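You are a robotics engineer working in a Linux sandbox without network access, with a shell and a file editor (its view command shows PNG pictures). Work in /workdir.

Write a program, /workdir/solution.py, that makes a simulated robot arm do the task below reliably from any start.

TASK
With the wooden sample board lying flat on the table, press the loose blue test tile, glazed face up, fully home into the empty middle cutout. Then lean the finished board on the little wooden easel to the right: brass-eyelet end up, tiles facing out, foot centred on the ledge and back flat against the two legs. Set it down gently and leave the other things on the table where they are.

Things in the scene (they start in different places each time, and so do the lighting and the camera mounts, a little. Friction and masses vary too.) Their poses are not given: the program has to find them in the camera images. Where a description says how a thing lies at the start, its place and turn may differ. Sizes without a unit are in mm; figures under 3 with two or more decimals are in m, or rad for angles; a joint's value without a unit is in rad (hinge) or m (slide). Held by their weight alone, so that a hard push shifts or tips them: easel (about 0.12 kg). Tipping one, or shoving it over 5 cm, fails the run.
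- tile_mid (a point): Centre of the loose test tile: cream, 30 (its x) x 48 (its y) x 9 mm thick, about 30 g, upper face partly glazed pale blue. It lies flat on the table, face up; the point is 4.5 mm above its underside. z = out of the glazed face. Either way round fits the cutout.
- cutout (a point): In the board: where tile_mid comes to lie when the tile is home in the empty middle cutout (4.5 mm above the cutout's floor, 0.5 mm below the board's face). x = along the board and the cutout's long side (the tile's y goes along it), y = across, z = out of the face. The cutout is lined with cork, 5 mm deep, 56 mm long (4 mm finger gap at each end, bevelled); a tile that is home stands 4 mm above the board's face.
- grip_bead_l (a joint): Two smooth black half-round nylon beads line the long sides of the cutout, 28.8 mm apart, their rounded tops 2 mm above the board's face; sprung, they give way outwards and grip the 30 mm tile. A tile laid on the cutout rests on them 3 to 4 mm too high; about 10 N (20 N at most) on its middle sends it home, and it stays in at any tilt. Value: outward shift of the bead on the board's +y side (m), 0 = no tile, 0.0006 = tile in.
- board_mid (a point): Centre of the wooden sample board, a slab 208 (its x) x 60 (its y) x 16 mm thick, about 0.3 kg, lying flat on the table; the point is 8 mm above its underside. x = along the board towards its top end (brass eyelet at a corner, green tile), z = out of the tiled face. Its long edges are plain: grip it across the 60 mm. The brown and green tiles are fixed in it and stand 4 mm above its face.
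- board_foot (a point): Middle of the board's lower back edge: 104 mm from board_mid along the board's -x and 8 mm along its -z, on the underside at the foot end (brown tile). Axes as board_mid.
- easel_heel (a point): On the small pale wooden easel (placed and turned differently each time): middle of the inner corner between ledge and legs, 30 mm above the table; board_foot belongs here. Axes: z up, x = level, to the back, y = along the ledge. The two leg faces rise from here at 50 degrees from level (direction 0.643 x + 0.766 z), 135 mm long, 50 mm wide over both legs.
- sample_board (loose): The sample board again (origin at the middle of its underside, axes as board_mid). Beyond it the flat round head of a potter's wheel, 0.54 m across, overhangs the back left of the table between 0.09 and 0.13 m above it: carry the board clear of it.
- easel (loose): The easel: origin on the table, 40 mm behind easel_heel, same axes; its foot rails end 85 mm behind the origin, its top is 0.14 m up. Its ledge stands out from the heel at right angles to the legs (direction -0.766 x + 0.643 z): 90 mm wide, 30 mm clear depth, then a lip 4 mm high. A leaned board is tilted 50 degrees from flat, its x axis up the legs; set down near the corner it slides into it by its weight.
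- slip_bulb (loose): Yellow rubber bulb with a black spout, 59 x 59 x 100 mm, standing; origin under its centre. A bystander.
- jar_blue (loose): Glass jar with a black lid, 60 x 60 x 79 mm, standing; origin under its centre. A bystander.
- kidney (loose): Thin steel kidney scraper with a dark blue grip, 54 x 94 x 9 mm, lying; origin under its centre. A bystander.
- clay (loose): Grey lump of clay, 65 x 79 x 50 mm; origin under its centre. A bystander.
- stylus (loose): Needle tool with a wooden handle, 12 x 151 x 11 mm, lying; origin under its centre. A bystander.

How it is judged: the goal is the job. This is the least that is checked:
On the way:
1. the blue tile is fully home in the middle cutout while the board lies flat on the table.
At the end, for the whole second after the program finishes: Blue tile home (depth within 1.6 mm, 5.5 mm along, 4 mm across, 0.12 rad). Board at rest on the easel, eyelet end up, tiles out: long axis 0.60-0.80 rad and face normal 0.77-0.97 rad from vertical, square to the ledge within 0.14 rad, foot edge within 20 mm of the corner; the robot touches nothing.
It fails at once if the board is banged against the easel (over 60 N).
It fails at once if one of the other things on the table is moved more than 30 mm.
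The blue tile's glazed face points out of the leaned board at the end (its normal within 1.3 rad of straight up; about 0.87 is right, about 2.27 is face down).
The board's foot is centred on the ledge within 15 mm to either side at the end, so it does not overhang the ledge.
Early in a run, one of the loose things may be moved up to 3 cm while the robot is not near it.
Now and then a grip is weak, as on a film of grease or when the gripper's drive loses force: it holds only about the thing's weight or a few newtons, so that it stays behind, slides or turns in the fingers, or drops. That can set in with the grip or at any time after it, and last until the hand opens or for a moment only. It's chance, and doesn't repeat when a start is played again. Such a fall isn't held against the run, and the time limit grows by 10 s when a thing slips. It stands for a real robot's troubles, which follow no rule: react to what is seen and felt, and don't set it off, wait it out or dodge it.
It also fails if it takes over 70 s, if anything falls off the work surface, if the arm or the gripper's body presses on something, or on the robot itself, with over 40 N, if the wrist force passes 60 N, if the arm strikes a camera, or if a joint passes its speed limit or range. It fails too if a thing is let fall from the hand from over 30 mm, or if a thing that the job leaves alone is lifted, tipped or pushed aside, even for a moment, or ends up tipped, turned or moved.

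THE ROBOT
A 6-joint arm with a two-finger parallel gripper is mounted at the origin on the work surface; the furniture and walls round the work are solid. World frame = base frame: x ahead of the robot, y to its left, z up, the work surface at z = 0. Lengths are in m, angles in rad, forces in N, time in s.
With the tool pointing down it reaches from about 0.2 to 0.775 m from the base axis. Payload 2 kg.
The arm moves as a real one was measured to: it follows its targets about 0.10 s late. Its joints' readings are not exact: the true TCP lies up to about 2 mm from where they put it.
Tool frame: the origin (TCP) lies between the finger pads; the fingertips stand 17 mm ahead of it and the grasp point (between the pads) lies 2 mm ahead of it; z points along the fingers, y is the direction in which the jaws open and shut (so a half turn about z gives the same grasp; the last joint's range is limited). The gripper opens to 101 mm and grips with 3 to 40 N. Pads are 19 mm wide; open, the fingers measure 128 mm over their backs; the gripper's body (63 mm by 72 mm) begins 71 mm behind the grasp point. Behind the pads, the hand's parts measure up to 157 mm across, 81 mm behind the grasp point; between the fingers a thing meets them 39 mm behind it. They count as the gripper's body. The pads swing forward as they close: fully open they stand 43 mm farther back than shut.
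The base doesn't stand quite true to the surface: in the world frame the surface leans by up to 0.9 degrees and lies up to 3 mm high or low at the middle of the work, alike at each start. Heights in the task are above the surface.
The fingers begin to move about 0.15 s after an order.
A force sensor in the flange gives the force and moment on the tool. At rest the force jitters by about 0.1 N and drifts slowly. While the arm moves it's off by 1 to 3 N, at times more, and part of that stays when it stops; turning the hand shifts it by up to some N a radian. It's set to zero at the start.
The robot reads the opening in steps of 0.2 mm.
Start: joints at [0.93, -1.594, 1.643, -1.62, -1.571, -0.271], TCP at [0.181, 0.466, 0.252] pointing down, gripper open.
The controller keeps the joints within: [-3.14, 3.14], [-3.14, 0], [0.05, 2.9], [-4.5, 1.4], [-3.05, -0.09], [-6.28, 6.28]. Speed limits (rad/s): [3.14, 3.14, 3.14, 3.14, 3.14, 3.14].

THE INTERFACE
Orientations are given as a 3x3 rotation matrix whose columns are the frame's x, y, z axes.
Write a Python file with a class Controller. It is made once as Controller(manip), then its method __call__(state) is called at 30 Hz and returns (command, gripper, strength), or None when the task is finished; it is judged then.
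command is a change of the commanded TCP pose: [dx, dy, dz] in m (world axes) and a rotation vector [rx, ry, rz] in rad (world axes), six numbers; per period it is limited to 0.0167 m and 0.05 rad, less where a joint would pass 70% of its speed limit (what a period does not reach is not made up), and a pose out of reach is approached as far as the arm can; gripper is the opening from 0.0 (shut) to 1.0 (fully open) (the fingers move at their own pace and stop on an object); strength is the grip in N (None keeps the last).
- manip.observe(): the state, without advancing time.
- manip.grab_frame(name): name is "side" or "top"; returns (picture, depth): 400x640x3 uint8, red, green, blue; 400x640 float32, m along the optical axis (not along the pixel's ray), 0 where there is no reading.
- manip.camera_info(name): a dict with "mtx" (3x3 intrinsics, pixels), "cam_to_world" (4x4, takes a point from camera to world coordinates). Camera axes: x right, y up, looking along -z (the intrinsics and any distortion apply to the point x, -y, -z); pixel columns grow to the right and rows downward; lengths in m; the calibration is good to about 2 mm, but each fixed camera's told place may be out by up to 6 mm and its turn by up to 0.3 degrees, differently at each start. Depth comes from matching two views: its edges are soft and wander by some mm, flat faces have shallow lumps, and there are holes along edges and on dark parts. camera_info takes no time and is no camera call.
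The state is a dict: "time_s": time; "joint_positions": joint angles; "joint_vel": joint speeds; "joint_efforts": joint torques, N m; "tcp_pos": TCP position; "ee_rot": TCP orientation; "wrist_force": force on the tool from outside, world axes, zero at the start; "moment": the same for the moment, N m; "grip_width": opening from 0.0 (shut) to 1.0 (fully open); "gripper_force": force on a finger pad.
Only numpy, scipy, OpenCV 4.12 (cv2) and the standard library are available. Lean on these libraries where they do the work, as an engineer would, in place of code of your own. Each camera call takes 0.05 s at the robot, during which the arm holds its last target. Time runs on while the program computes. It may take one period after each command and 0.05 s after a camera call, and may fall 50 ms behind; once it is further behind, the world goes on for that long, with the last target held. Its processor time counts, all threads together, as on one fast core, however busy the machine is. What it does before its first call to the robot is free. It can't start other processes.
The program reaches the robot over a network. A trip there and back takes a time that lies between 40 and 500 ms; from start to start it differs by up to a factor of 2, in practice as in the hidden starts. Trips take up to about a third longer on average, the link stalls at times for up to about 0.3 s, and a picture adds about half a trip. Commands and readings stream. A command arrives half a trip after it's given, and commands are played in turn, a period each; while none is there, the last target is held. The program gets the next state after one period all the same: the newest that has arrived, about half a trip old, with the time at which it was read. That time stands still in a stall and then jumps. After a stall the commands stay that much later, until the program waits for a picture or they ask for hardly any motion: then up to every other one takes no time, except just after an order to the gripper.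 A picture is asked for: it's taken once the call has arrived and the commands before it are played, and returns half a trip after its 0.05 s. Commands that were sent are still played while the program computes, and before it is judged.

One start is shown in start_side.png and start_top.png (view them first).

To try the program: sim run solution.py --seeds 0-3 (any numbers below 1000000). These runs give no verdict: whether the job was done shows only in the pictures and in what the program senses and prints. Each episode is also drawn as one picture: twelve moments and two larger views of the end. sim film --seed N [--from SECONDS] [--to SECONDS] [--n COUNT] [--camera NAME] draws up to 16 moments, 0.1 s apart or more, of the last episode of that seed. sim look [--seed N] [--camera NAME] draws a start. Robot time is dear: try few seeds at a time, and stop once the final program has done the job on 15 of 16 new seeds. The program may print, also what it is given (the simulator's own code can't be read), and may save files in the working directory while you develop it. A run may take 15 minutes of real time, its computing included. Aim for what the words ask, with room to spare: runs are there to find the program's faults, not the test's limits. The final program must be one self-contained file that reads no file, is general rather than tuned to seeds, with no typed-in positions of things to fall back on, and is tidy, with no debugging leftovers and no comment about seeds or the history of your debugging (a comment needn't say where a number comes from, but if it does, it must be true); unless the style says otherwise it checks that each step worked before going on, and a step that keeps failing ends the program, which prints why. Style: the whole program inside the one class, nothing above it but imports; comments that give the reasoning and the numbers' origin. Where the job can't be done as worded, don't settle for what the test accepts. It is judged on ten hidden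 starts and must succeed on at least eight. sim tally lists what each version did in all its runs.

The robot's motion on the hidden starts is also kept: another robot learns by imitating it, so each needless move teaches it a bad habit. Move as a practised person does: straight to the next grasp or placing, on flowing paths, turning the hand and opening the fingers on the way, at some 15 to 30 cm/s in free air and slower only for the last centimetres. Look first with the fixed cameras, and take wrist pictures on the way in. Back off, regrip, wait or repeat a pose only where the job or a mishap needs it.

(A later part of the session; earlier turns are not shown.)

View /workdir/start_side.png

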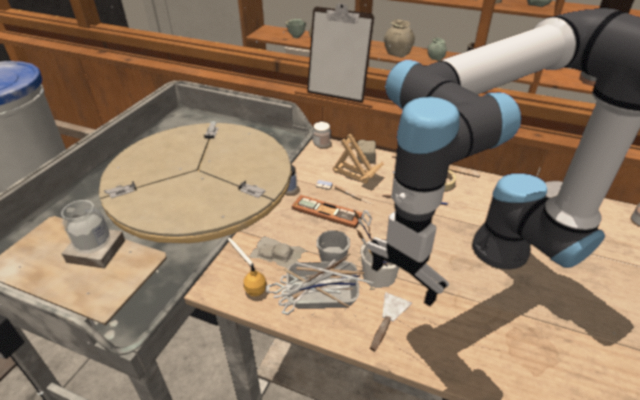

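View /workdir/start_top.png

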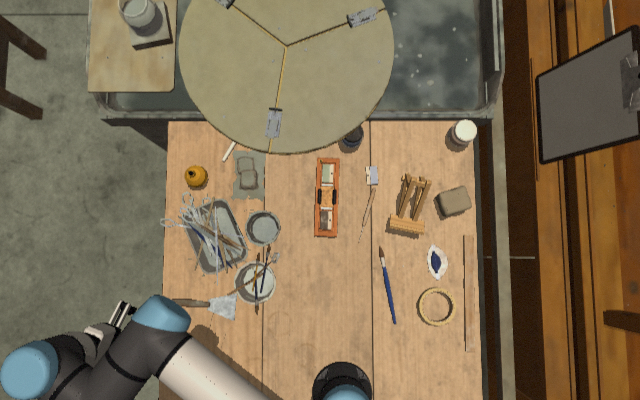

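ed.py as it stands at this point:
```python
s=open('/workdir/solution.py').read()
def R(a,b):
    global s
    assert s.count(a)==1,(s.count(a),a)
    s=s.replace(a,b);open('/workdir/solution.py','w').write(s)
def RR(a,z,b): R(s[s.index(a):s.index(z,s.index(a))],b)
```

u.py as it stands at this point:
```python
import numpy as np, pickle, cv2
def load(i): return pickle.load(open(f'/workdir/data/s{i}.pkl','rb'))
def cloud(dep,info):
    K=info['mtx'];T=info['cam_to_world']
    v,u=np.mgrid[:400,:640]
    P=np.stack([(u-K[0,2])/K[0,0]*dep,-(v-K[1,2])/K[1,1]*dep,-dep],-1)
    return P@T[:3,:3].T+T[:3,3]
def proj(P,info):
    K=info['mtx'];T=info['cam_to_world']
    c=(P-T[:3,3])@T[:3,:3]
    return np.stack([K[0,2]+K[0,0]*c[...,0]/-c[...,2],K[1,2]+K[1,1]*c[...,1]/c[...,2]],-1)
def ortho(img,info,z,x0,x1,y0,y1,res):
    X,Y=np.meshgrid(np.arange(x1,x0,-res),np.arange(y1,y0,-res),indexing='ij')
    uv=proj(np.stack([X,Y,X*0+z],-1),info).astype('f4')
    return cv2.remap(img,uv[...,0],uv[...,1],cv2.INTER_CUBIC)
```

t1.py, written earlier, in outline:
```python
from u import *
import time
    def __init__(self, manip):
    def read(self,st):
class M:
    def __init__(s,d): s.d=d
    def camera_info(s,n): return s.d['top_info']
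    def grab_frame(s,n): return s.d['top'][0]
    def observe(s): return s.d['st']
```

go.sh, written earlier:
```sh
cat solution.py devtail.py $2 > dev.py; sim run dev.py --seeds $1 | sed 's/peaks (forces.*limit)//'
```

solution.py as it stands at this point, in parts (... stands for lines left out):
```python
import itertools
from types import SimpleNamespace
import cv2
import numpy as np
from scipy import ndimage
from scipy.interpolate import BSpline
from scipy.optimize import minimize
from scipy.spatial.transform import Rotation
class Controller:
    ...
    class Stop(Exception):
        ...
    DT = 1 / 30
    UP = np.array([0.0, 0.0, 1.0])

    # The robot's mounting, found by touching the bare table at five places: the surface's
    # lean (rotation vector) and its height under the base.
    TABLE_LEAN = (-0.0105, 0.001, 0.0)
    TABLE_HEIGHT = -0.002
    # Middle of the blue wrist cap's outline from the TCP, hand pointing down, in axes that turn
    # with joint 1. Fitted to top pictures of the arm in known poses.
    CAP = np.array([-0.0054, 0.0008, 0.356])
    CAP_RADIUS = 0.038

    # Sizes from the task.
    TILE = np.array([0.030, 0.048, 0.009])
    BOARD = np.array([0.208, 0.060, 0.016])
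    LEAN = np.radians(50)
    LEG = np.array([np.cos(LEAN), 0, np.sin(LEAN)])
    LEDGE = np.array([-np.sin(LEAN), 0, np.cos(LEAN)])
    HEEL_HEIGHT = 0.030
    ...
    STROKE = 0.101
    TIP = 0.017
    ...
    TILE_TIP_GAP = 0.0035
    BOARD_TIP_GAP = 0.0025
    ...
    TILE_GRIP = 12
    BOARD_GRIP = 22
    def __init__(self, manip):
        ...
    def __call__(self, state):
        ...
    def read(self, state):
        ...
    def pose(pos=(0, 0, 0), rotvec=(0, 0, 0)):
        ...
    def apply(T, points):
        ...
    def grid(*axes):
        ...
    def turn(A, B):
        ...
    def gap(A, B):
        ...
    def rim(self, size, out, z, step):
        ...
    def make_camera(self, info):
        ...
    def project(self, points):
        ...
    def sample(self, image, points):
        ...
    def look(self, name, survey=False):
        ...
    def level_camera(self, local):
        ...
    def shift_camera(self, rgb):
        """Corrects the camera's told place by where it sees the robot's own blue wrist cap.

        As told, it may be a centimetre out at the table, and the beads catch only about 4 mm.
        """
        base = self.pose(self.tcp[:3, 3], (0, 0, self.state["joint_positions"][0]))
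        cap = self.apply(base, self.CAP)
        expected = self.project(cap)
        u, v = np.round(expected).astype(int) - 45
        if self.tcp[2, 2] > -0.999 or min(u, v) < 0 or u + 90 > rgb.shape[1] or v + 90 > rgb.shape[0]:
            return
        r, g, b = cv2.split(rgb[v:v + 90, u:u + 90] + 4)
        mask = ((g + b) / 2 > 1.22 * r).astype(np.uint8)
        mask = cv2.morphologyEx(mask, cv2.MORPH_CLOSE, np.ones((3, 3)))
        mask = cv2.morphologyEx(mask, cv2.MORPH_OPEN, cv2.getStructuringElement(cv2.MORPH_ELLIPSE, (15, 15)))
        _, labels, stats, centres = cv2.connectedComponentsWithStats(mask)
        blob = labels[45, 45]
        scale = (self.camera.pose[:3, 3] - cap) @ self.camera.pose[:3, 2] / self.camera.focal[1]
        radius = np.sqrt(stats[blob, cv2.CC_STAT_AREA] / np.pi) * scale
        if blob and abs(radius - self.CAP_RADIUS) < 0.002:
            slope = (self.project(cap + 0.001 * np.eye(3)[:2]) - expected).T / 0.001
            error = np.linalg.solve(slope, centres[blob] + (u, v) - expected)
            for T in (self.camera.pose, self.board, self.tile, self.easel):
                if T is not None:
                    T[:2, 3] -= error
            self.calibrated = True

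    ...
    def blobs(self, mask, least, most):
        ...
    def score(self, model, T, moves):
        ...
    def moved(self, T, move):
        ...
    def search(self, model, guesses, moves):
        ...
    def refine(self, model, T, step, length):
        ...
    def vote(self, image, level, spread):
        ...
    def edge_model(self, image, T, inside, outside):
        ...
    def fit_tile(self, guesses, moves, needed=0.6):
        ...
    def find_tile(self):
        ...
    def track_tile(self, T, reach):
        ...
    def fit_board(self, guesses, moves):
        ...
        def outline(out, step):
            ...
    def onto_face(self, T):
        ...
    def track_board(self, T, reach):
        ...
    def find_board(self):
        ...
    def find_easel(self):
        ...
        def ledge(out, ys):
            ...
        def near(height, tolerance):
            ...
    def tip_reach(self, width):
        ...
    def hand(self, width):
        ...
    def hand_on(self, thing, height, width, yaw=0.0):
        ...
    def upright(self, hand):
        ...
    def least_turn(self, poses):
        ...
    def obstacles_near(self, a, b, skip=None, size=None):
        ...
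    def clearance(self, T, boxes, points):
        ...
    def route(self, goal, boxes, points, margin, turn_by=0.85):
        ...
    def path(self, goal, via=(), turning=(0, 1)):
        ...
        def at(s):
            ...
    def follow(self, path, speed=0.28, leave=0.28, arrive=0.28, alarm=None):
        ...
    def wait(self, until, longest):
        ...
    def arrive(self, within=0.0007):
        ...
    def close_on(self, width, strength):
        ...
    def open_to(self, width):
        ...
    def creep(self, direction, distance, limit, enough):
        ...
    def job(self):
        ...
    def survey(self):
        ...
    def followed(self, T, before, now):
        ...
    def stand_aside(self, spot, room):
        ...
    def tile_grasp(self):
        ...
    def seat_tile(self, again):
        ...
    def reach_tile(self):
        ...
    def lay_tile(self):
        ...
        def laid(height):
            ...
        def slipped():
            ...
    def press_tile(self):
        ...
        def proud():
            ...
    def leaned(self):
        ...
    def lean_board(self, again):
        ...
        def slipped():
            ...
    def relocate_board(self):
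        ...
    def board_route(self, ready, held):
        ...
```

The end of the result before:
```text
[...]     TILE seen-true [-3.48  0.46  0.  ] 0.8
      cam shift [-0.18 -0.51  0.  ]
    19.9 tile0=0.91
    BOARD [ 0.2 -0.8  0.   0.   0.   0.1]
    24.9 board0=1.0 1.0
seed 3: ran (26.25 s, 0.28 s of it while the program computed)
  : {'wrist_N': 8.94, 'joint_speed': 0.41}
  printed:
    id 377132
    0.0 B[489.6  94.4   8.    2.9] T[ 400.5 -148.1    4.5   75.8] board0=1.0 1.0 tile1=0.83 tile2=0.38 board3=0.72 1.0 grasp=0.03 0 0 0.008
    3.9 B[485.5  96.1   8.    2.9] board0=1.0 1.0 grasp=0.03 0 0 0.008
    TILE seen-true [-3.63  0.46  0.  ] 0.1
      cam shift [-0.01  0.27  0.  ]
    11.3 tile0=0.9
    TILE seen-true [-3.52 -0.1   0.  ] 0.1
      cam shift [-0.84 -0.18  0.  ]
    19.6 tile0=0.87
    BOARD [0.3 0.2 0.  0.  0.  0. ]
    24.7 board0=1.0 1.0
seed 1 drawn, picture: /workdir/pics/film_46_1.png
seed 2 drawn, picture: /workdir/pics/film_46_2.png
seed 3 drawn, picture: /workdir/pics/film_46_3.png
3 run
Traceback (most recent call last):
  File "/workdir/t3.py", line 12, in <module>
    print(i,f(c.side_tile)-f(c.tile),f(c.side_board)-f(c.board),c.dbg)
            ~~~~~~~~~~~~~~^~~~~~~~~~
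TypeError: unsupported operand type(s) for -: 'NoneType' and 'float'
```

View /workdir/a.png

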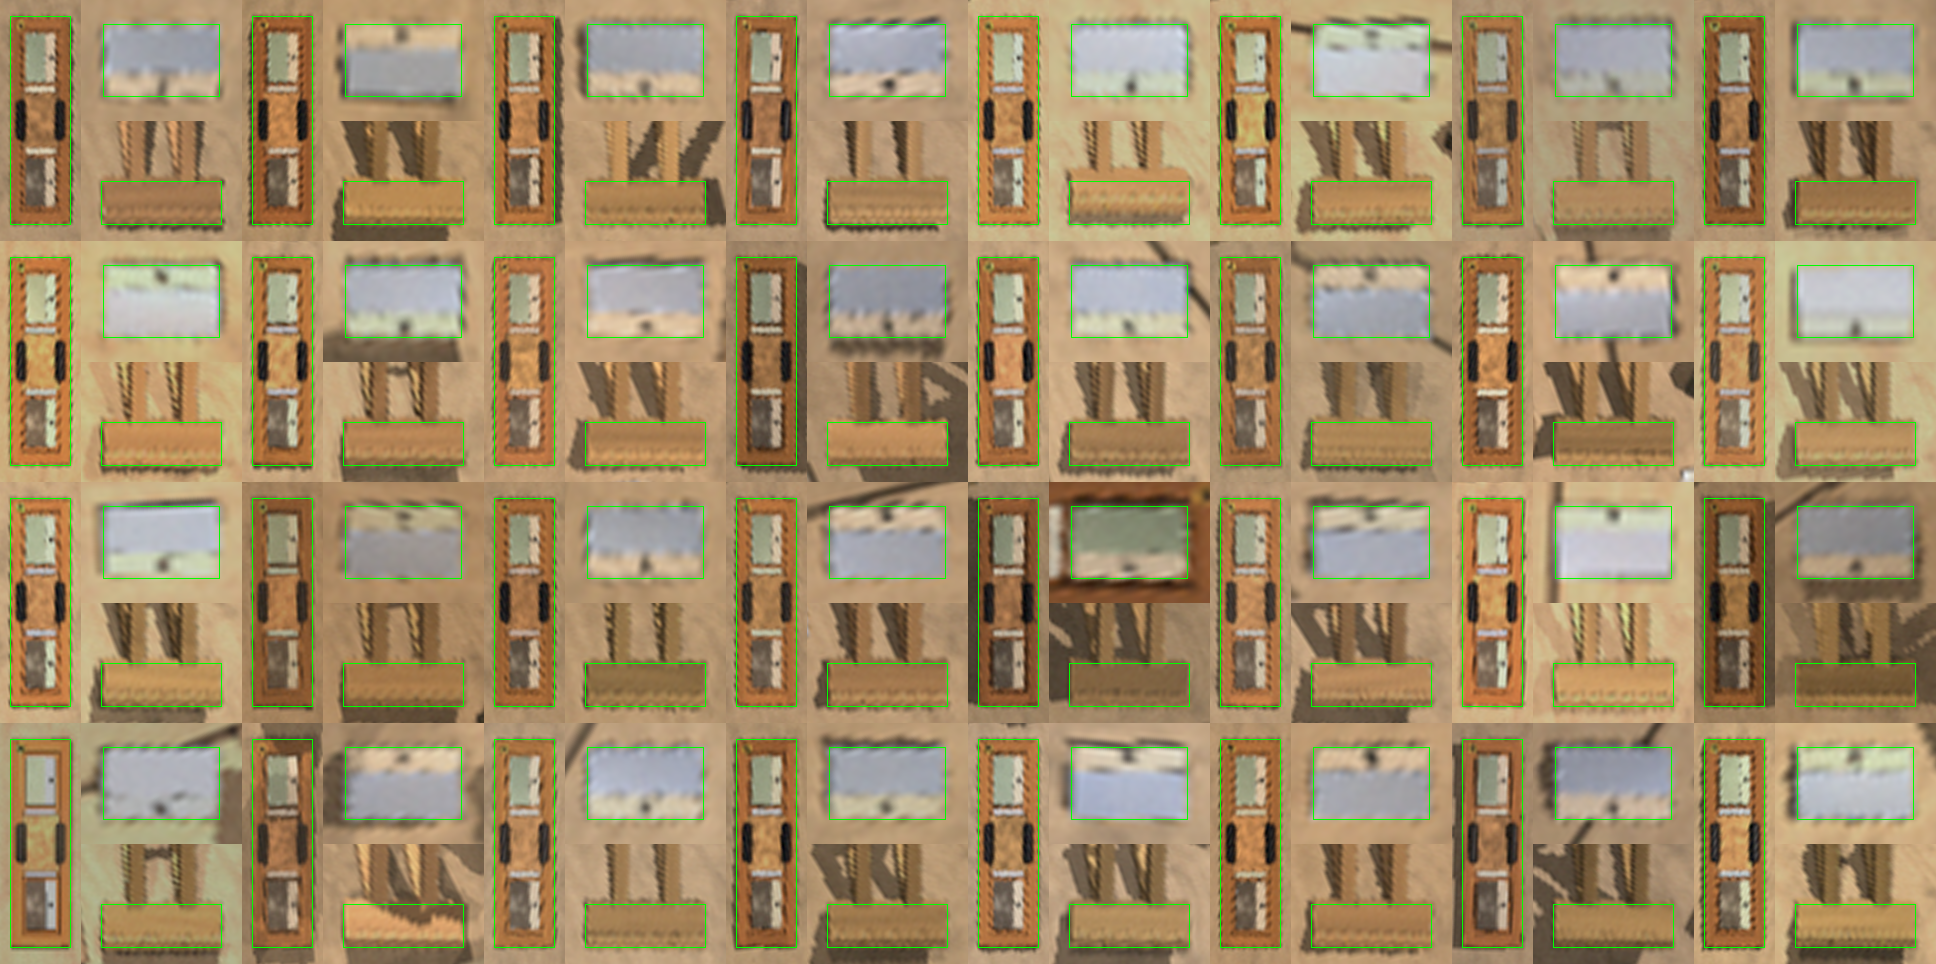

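```bash
cd /workdir; python3 - <<'E'
from ed import R,RR
RR("    # with joint 1.","    CAP_RADIUS","""    # with joint 1. Fitted to top pictures of the arm in known poses, then trimmed so that a tile
    # centred by the jaws is seen where the TCP was.
    CAP = np.array([-0.0024, 0.0025, 0.356])
""")
E
cat > t3.py <<'E'
from u import *
import time
from solution import Controller
from t1 import M,patch
M.camera_info=lambda s,n:s.d[n+'_info']
M.k=0
M.grab_frame=lambda s,n:s.d[n][M.k]
o=[]
for i in range(8):
    d=load(i);c=Controller(M(d));c.survey()
    f=lambda T:np.full(3,np.nan) if T is None else np.r_[T[:2,3]*1e3,np.degrees(np.arctan2(T[1,0],T[0,0]))].round(1)
    G=c.board@c.pose((.065,0,.0075),(0,0,np.pi/2));g=c.track_tile(G,.02)
    print(i,f(c.side_tile)-f(c.tile),f(c.side_board)-f(c.board),f(g)-f(G),np.round([v for k,v in c.dbg.items() if k[0]=='t'],2))
    r=lambda a,n:np.linspace(a,-a,n)
    col=[]
    for T in (c.side_tile if c.side_tile is not None else c.tile,g):
      B=patch(c,d['side'][0][0],T,r(.04,241),r(.04,241),lambda x:.0045);cv2.rectangle(B,(48,75),(192,165),(0,255,0));col.append(B)
    B=patch(c,d['side'][0][0],c.side_board,r(.12,481),r(.06,241),lambda x:.008);cv2.rectangle(B,(60,32),(180,448),(0,255,0));col.append(B)
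    o.append(np.vstack(col))
    c.look('top');print('      green in top',f(np.linalg.inv(c.board)@c.track_tile(G,.005)))
cv2.imwrite('a.png',np.hstack(o)[...,::-1])
E
python3 t3.py
```

View /workdir/a.png

View /workdir/pics/film_46_1.png

```text
0 [-0.1  1.4 -0.4] [-0.4 -2.2  0.1] [-2.3  3.2  0.8] [0.87 0.64 0.74]
      green in top [62.4  0.2 89.4]
1 [ 1.3 -0.6  0.2] [ 4.8 -2.5 -0.8] [-0.2 -1.6 -0.9] [0.89 0.7  0.72]
      green in top [62.7 -0.  89.9]
2 [1.6 7.9 0.3] [0.5 4.6 0.8] [ 0.1  8.7 -0.6] [0.9  0.69 0.73]
      green in top [62.3  0.3 90.1]
3 [nan nan nan] [-1.5  4.7 -2.3] [-5.4  7.   0.5] [0.83 0.35 0.77]
      green in top [62.6  0.2 89.8]
4 [ 7.1 -5.6  2.6] [ 4.6 -5.2  0.8] [-9.9  1.  -2.6] [0.86 0.7  0.76]
      green in top [62.   0.2 90.1]
5 [-0.1  0.9  1.9] [-2.4  2.2  1.1] [-3.   1.9 -0.3] [0.93 0.69 0.69]
      green in top [62.  -0.2 89.8]
6 [-1.   8.3  1.6] [ 2.5  2.7 -0.3] [-2.   7.6  0.4] [0.83 0.7  0.79]
      green in top [62.1  0.2 90.2]
7 [6.2 8.  0.3] [3.5 9.2 0.2] [-11.2  11.7  -1.7] [0.92 0.6  0.66]
      green in top [62.3 -0.1 89.6]
```

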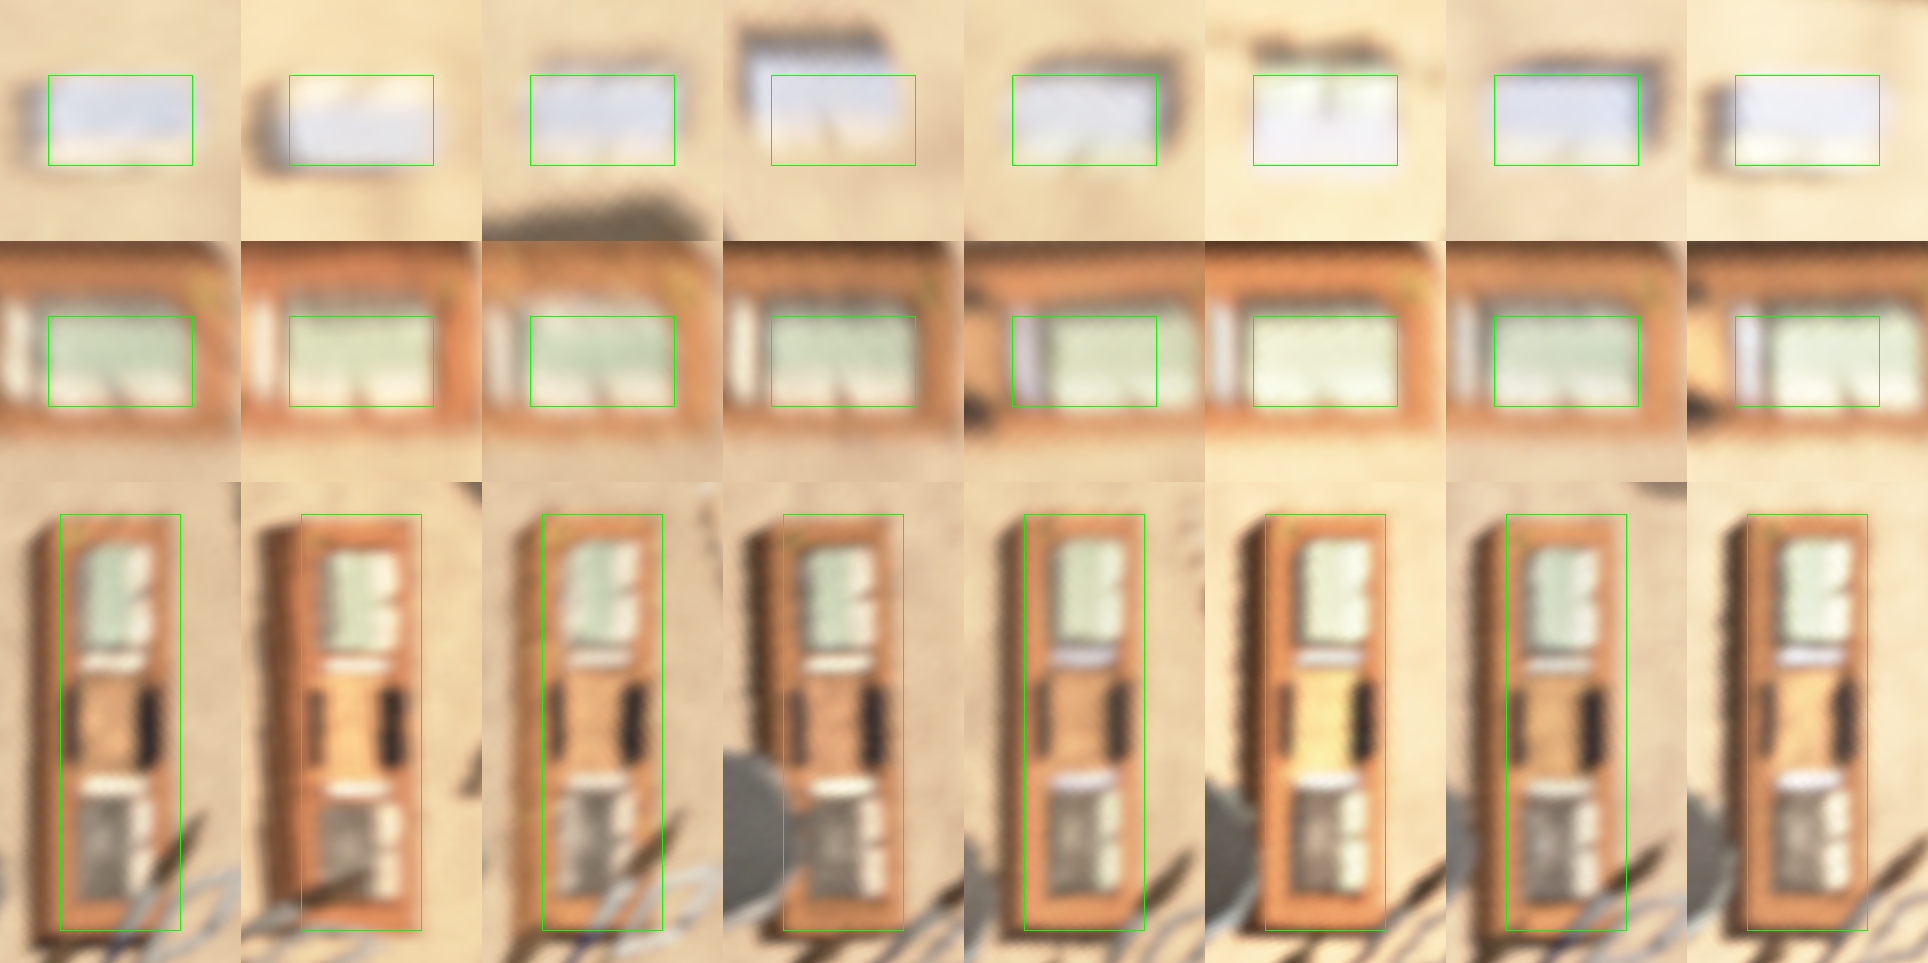

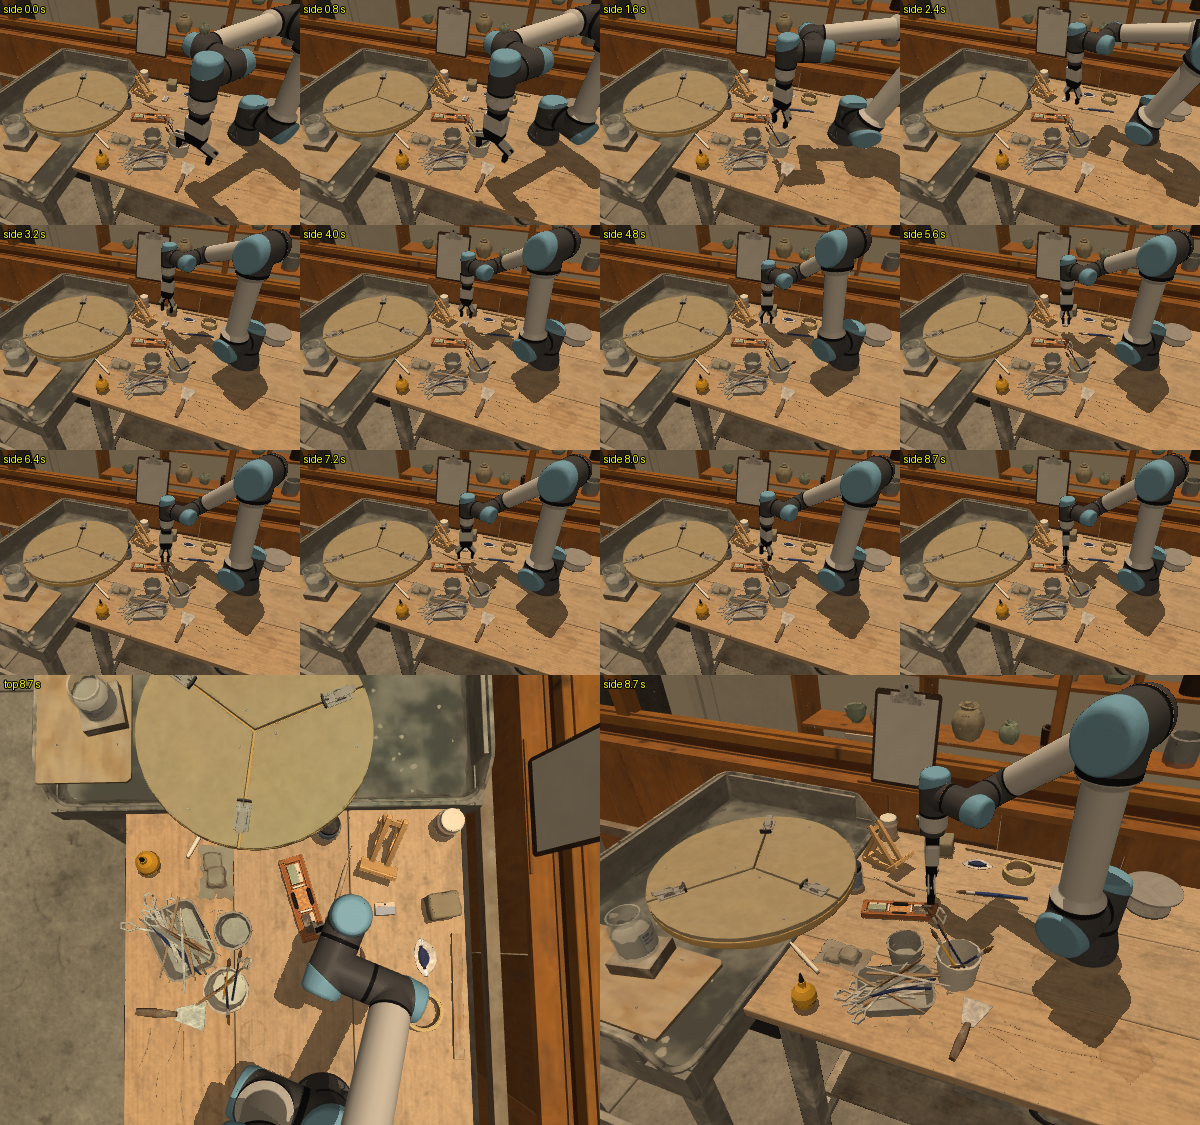

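```bash
cd /workdir; sim film --seed 1 --from 2.8 --to 6.4 --n 6 --camera top; sed -i 's/things=\(.*\)));return f/things=\1));pickle.dump(s.pics[-1],open(f"\/workdir\/data\/p{s.id}_{len(s.pics)-1}.pkl","wb"));return f/; /for i,p in enumerate(s.pics)/d' devtail.py
cat > hovtail.py <<'E'
Dev=Controller
class Controller(Dev):
    def job(s):
        s.survey()
        print((yield from s.reach_tile()))
        t=s.tile
        yield from s.stand_aside(t[:3,3],.07)
        s.look('top');print('TRUE',s.rel(t,s.find_tile()))
E
sh go.sh 1 hovtail.py;  sh go.sh 4-9 hovtail.py
```

```text
picture: /workdir/pics/part_0_1.png
seed 1: ran (6.47 s, 0.06 s of it while the program computed)
  : {'wrist_N': 2.83, 'joint_speed': 0.33}
  printed:
    id 375587
    0.0 B[486.3  37.8   8.   15.5] T[ 463.8 -161.4    4.5    2.1] board0=1.0 1.0 tile1=0.89 tile2=0.69 board3=0.7 1.0 grasp=0.03 0 0 0.008
    None
    3.5 B[489.7  37.2   8.   15.4] T[ 466.3 -168.2    4.5   11.1] board0=1.0 1.0 tile1=0.69 moved2=[-1.2 -6.2  0.   0.   0.   8.9]
    TRUE [-10.1 -10.7   0.    0.    0.  170.7]
    5.0 tile0=0.89
seed 1 drawn, picture: /workdir/pics/film_47_1.png
1 run
seed 4: ran (7.22 s, 0.14 s of it while the program computed)
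  : {'wrist_N': 2.78, 'joint_speed': 0.4}
  printed:
    id 377773
    0.0 B[494.   48.9   8.  -14.7] T[ 434.8 -192.4    4.5  148.9] board0=1.0 1.0 tile1=0.86 tile2=0.7 board3=0.76 1.0 grasp=0.048 0 0 0.008
    None
    4.2 B[498.6  47.3   8.  -14.8] T[ 438.3 -191.6    4.5  137. ] board0=1.0 1.0 tile1=0.71 moved2=[  2.2  -1.4   0.    0.    0.  -11.9]
    TRUE [14.9 -5.   0.   0.   0.  12.2]
    5.7 tile0=0.89
seed 5: ran (6.23 s, 0.13 s of it while the program computed)
  : {'wrist_N': 2.9, 'joint_speed': 0.39}
  printed:
    id 352222
    0.0 B[489.9  68.8   8.   -7.6] T[409.9 -89.8   4.5  97.4] board0=1.0 1.0 tile1=0.93 tile2=0.64 board3=0.92 1.0 grasp=0.03 0 0 0.008
    None
    3.5 B[510.4  56.6   8.   -7.6] board0=1.0 1.0 board1=0.92 1.0 tile2=0.61 moved3=[1.1 0.7 0.  0.  0.  3.9]
    TRUE [ 0.   0.1  0.   0.   0.  -0.3]
    4.8 tile0=0.9
seed 6: ran (6.42 s, 0.07 s of it while the program computed)
  : {'wrist_N': 2.9, 'joint_speed': 0.26}
  printed:
    id 360003
    0.0 B[478.2  64.5   8.   -4.1] T[ 448.6 -158.     4.5  163.1] board0=1.0 1.0 tile1=0.83 tile2=0.68 board3=0.76 1.0 grasp=0.03 0 0 0.008
    None
    3.5 B[481.5  67.8   8.   -4.2] board0=1.0 1.0 tile1=0.73 moved2=[ 0.9 -0.5  0.   0.   0.  -2.3]
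    TRUE [13.9 14.   0.   0.   0.   0.1]
    5.0 tile0=0.8
seed 7: ran (6.71 s, 0.14 s of it while the program computed)
  : {'wrist_N': 2.82, 'joint_speed': 0.4}
  printed:
    id 376903
    0.0 B[484.3  60.5   8.   -9.2] T[ 411.3 -150.     4.5   -1.2] board0=1.0 1.0 tile1=0.92 tile2=0.59 board3=0.84 1.0 grasp=0.048 0 0 0.008
    None
    3.8 B[489.4  62.9   8.   -9.2] T[ 416.  -144.4    4.5   -6.7] board0=1.0 1.0 tile1=0.54 moved2=[-0.5  3.1  0.   0.   0.  -5.5]
    TRUE [   0.7   -3.2    0.    -0.    -0.  -174.7]
    5.2 tile0=0.9
seed 8: ran (6.62 s, 0.17 s of it while the program computed)
  : {'wrist_N': 2.91, 'joint_speed': 0.28}
  printed:
    id 351086
    0.0 B[488.4   3.9   8.    9.9] T[ 402.3 -199.3    4.5  137.9] board0=1.0 1.0 tile1=0.89 tile2=0.71 board3=0.68 1.0 grasp=0.03 0 0 0.008
    None
    3.7 B[490.4   8.7   8.    9.8] T[ 420.1 -187.9    4.5  132.4] board0=1.0 1.0 tile1=0.72 moved2=[ -7.4 -15.6   0.    0.    0.   -5.5]
    TRUE [-1.9  0.8  0.   0.   0.   5.3]
    5.1 tile0=0.85
seed 9: ran (6.58 s, 0.14 s of it while the program computed)
  : {'wrist_N': 2.89, 'joint_speed': 0.4}
  printed:
    id 349821
    0.0 B[498.1  85.9   8.    9.4] T[ 445.6 -131.5    4.5  167.3] board0=1.0 1.0 tile1=0.9 tile2=0.81 board3=0.85 1.0 grasp=0.048 0 0 0.008
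    None
    3.8 B[495.1  83.9   8.    9.4] T[ 429.5 -114.6    4.5  171.1] board0=1.0 1.0 tile1=0.68 moved2=[ 16.9 -15.7   0.    0.    0.    3.8]
    TRUE [ 0.4 -0.8  0.   0.   0.  -4.3]
    5.1 tile0=0.88
seed 4 drawn, picture: /workdir/pics/film_53_4.png
seed 5 drawn, picture: /workdir/pics/film_53_5.png
seed 6 drawn, picture: /workdir/pics/film_53_6.png
seed 7 drawn, picture: /workdir/pics/film_53_7.png
seed 8 drawn, picture: /workdir/pics/film_53_8.png
seed 9 drawn, picture: /workdir/pics/film_53_9.png
6 run
```

```bash
cd /workdir; cat > t4.py <<'E'
from u import *
from solution import Controller
class M:
    def __init__(s,id): s.id=id;s.k=0;s.d=s.ld(0)
    def ld(s,k): return pickle.load(open(f'data/p{s.id}_{k}.pkl','rb'))
    def camera_info(s,n): return s.ld(int(n=='side'))['top_info']
    def grab_frame(s,n): s.d=s.ld(s.k);s.k+=1;assert s.d['name']==n;return s.d['top'][0]
    def observe(s): return s.d['st']
if __name__=='__main__':
  o=[]
  for id in '375587 377773 352222 360003 376903 351086 349821'.split():
    m=M(id);c=Controller(m);c.survey();uv=np.round(c.project(c.side_tile[:3,3])).astype(int);col=[]
    cr=lambda a:cv2.resize(a[uv[1]-30:uv[1]+20,uv[0]-23:uv[0]+23],None,fx=6,fy=6,interpolation=cv2.INTER_CUBIC)
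    cm=lambda a:cv2.applyColorMap(np.clip(a*255,0,255).astype('u1'),cv2.COLORMAP_TURBO)[...,::-1]
    col+=[cr(m.d['top'][0][0]),cr(cm(c.blueness+.3))]
    c.look('top',True);c.look('side');print(m.d['st']['time_s'],c.tcp[:3,3])
    col+=[cr(m.d['top'][0][0]),cr((cm(c.blueness+.3)*(.6+.4*c.visible[...,None])).astype('u1')),cr(cm(c.height/.05+.2))]
    o.append(np.vstack(col))
  cv2.imwrite('a.png',np.hstack(o)[...,::-1])
E
python3 t4.py
```

View /workdir/a.png

```text
3.85 [ 0.46379778 -0.16139685  0.06752608]
4.6417 [ 0.43478683 -0.19234159  0.06349264]
3.6833 [ 0.40991311 -0.08980108  0.06755249]
3.8917 [ 0.44860508 -0.15799218  0.0675479 ]
4.125 [ 0.41127285 -0.1500075   0.06348485]
4.0833 [ 0.40225645 -0.19927837  0.0675448 ]
4.0333 [ 0.44561104 -0.13149784  0.06350958]
```

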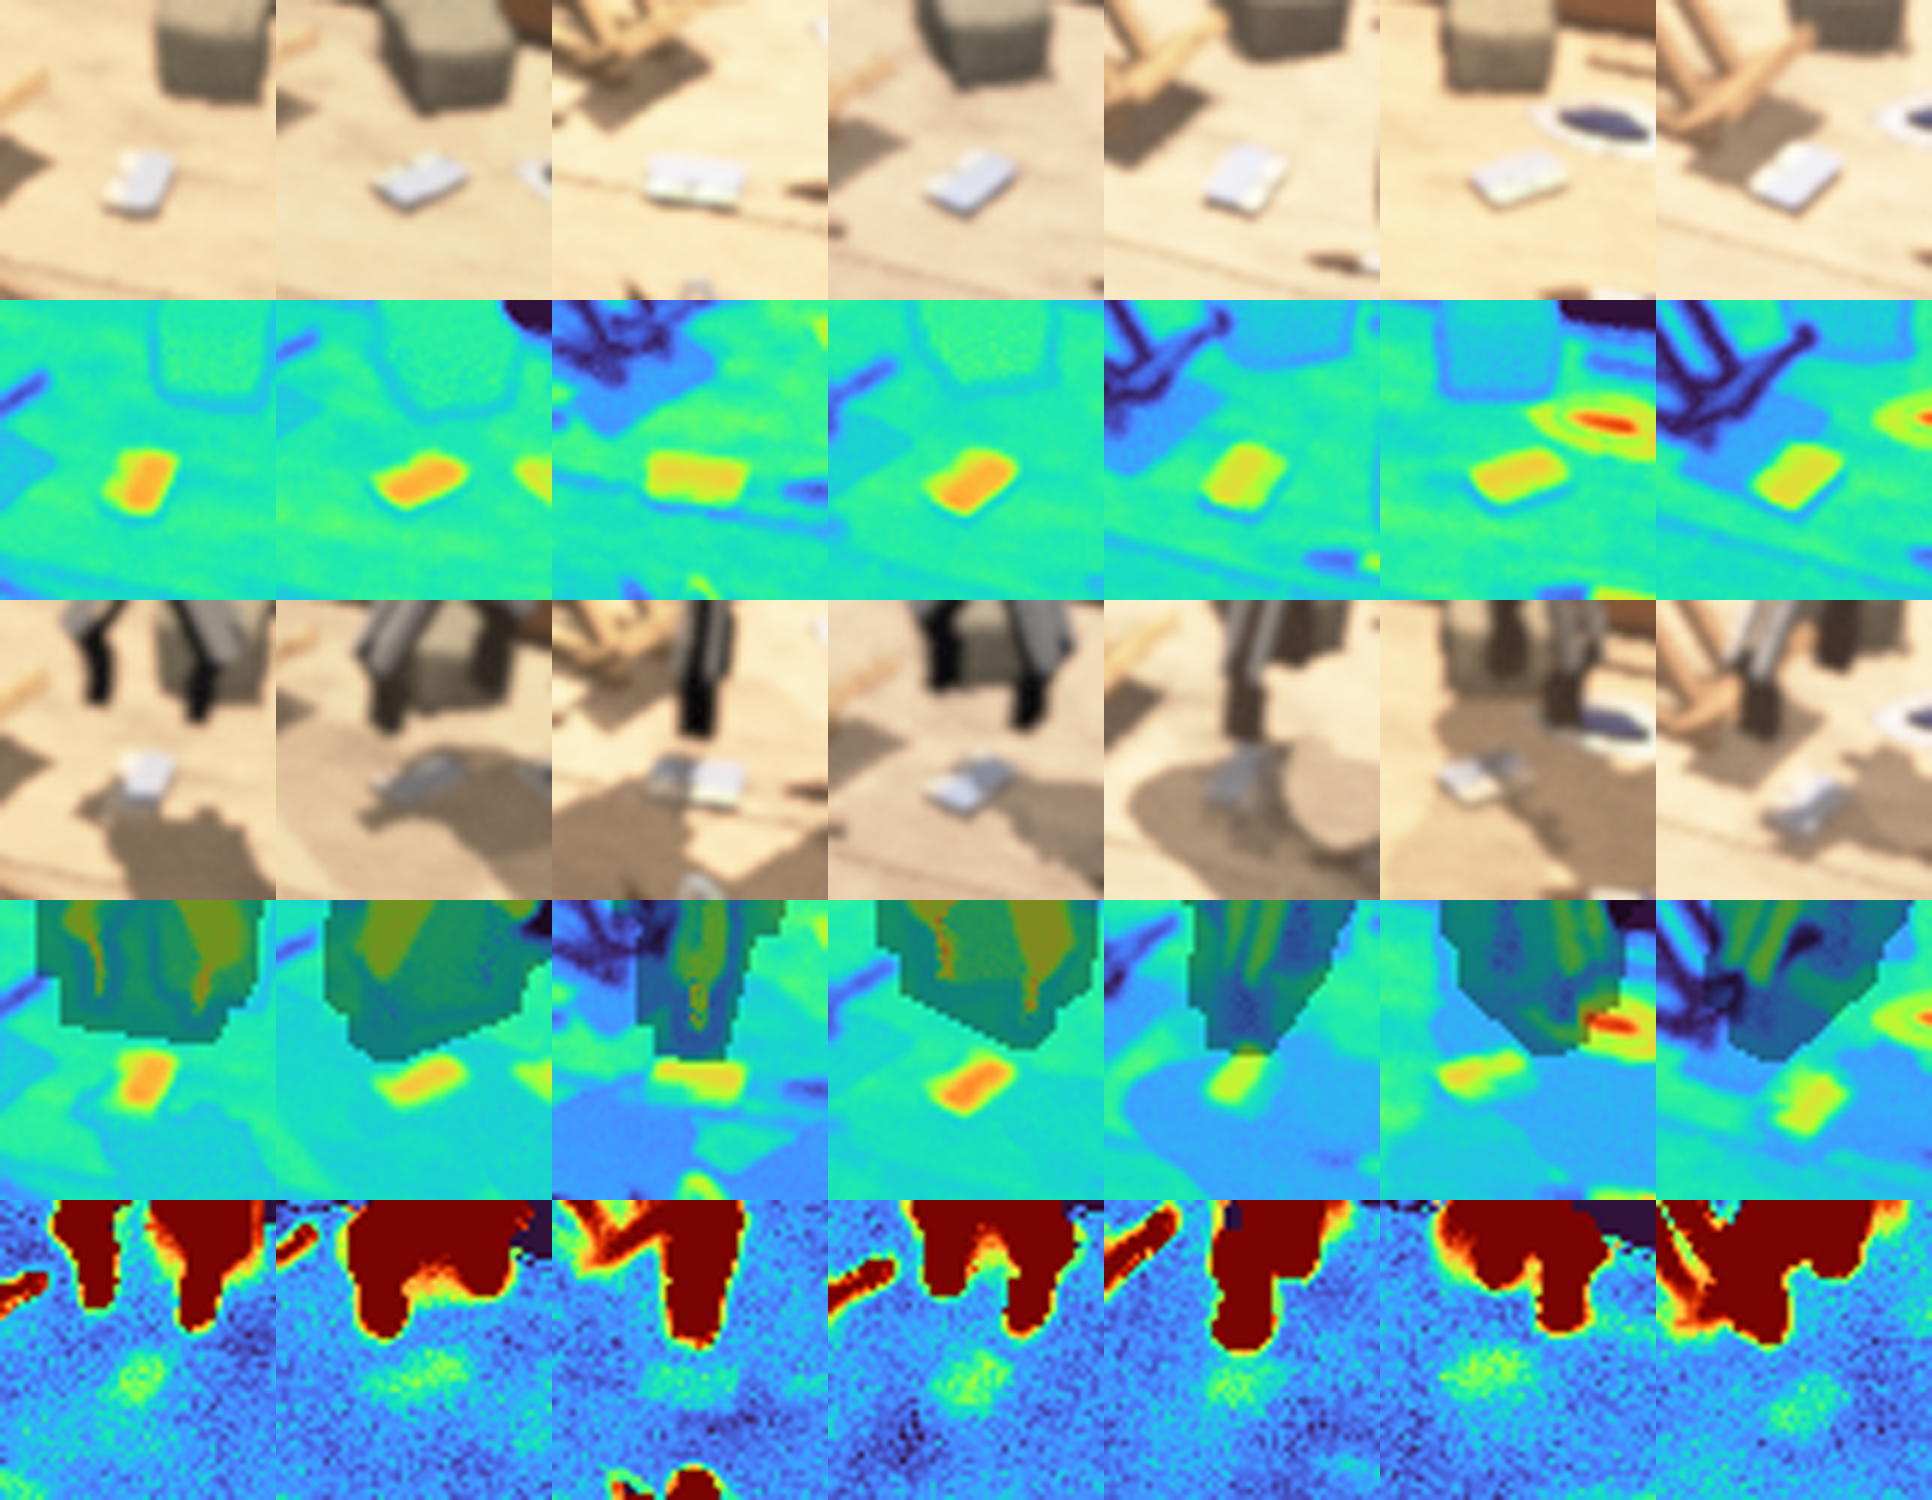

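```bash
cd /workdir; cat > t5.py <<'E'
from t4 import *
np.set_printoptions(precision=1,suppress=True,linewidth=200)
def corr(c):
    bare=c.in_reach&(abs(c.smooth_height)<.003)&(c.visible>0)
    L=c.brightness[bare];b=c.blueness[bare];k=np.round(L*10).astype(int)
    ks=[i for i in np.unique(k) if (k==i).sum()>60]
    return c.blueness-np.interp(c.brightness,np.array(ks)/10,[np.median(b[k==i]) for i in ks]).astype('f4')
def fit(c,T,img,lo,hi,out,reach):
    z=.0045
    v=np.clip((img-lo)/(hi-lo),0,1)*c.visible
    face=c.grid(np.linspace(-0.012, 0.012, 4), np.linspace(-0.021, 0.021, 5), z)
    m=[(v,face,1),(v,c.rim(c.TILE,.006,z,.008),-1)]
    sh=np.arange(-reach,reach+.001,.004)
    s,T=c.search(m,[T],c.grid(sh,sh,0))
    m=[(v,c.rim(c.TILE,-out,z,.003),1),(v,c.rim(c.TILE,out,z,.003),-1)]
    sh=np.arange(-.006,.0061,.0005)
    return c.search(m,[T],c.grid(sh,sh,0))[1]
V=[(0,0,.3,.004),(0,0,.2,.004),(1,0,.3,.004),(1,0,.2,.004),(1,0.02,.15,.004),(1,0,.2,.007),(1,0,.12,.007),(1,0,.5,.005)]
o=[];E=[]
for id in '375587 377773 352222 360003 376903 351086 349821'.split():
    m=M(id);c=Controller(m);c.survey();t0=c.tile;uv=np.round(c.project(t0[:3,3])).astype(int)
    cr=lambda a:cv2.resize(cv2.applyColorMap(np.clip((a+.3)*255,0,255).astype('u1'),cv2.COLORMAP_TURBO)[uv[1]-30:uv[1]+20,uv[0]-23:uv[0]+23],None,fx=6,fy=6,interpolation=cv2.INTER_CUBIC)
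    I=[c.blueness,corr(c)];A=[fit(c,t0,I[v[0]],*v[1:],.02) for v in V];a=cr(I[1])
    c.look('top',True);c.look('side')
    I=[c.blueness,corr(c)];B=[fit(c,a,I[v[0]],*v[1:],.04) for v,a in zip(V,A)];o.append(np.vstack([a,cr(I[1])]))
    c.look('top');d=(c.find_tile()-c.tile)[:2,3]
    e=[((b-a)[:2,3]-d)@t0[:2,:2]*1e3 for a,b in zip(A,B)];E.append(e)
    print(d*1e3,*e)
print(np.sqrt((np.array(E)**2).sum(2).mean(0)))
cv2.imwrite('a.png',np.hstack(o))
E
python3 t5.py
```

View /workdir/a.png

View /workdir/pics/part_0_1.png

```text
[ -8.8 -18.7] [ 9.  15.3] [ 8.  17.8] [ 8.  23.3] [ 9.  16.8] [ 8.5 32.3] [ 6.  24.3] [ 7.  36.3] [ 6.5 20.3]
[-8.6 16.2] [-15.2  11.4] [-15.7  12.9] [-16.2  12.4] [-16.7  13.9] [-17.2  12.4] [-14.7   9.9] [-13.7  10.4] [-16.7  11.4]
[-0.1  0. ] [0.5 0.9] [-3.5  1.9] [-6.5  0.4] [-8.5  0.4] [-8.   0.4] [-1.5  0.9] [-4.5  0.4] [4.5 0.4]
[-17.3  -9.3] [-12.4 -15.5] [-12.9 -13. ] [-12.9 -15. ] [-12.9 -12.5] [-12.9 -13.5] [ -9.4 -16. ] [ -9.9 -15.5] [-12.9 -15.5]
[-0.  -0.2] [-3.5  2.7] [-3.5  1.7] [-2.5  0.7] [-1.5 -0.8] [-1.  -1.3] [-1.5  2.7] [-3.   0.7] [-3.5  0.7]
[16.7  4.6] [-1.2 -0.9] [-2.7 -0.4] [-2.7 -1.4] [-2.2 -0.9] [-8.2  4.1] [-4.2  0.6] [-7.2  1.6] [-2.7 -0.4]
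[-13.3  19.8] [-1.3  0.4] [-0.8  0.9] [-0.8  2.9] [0.2 3.4] [0.7 3.9] [ 3.2 -0.1] [1.2 0.4] [-0.8  2.9]
[12.5 12.9 14.6 13.4 17.2 13.8 17.3 13.7]
```

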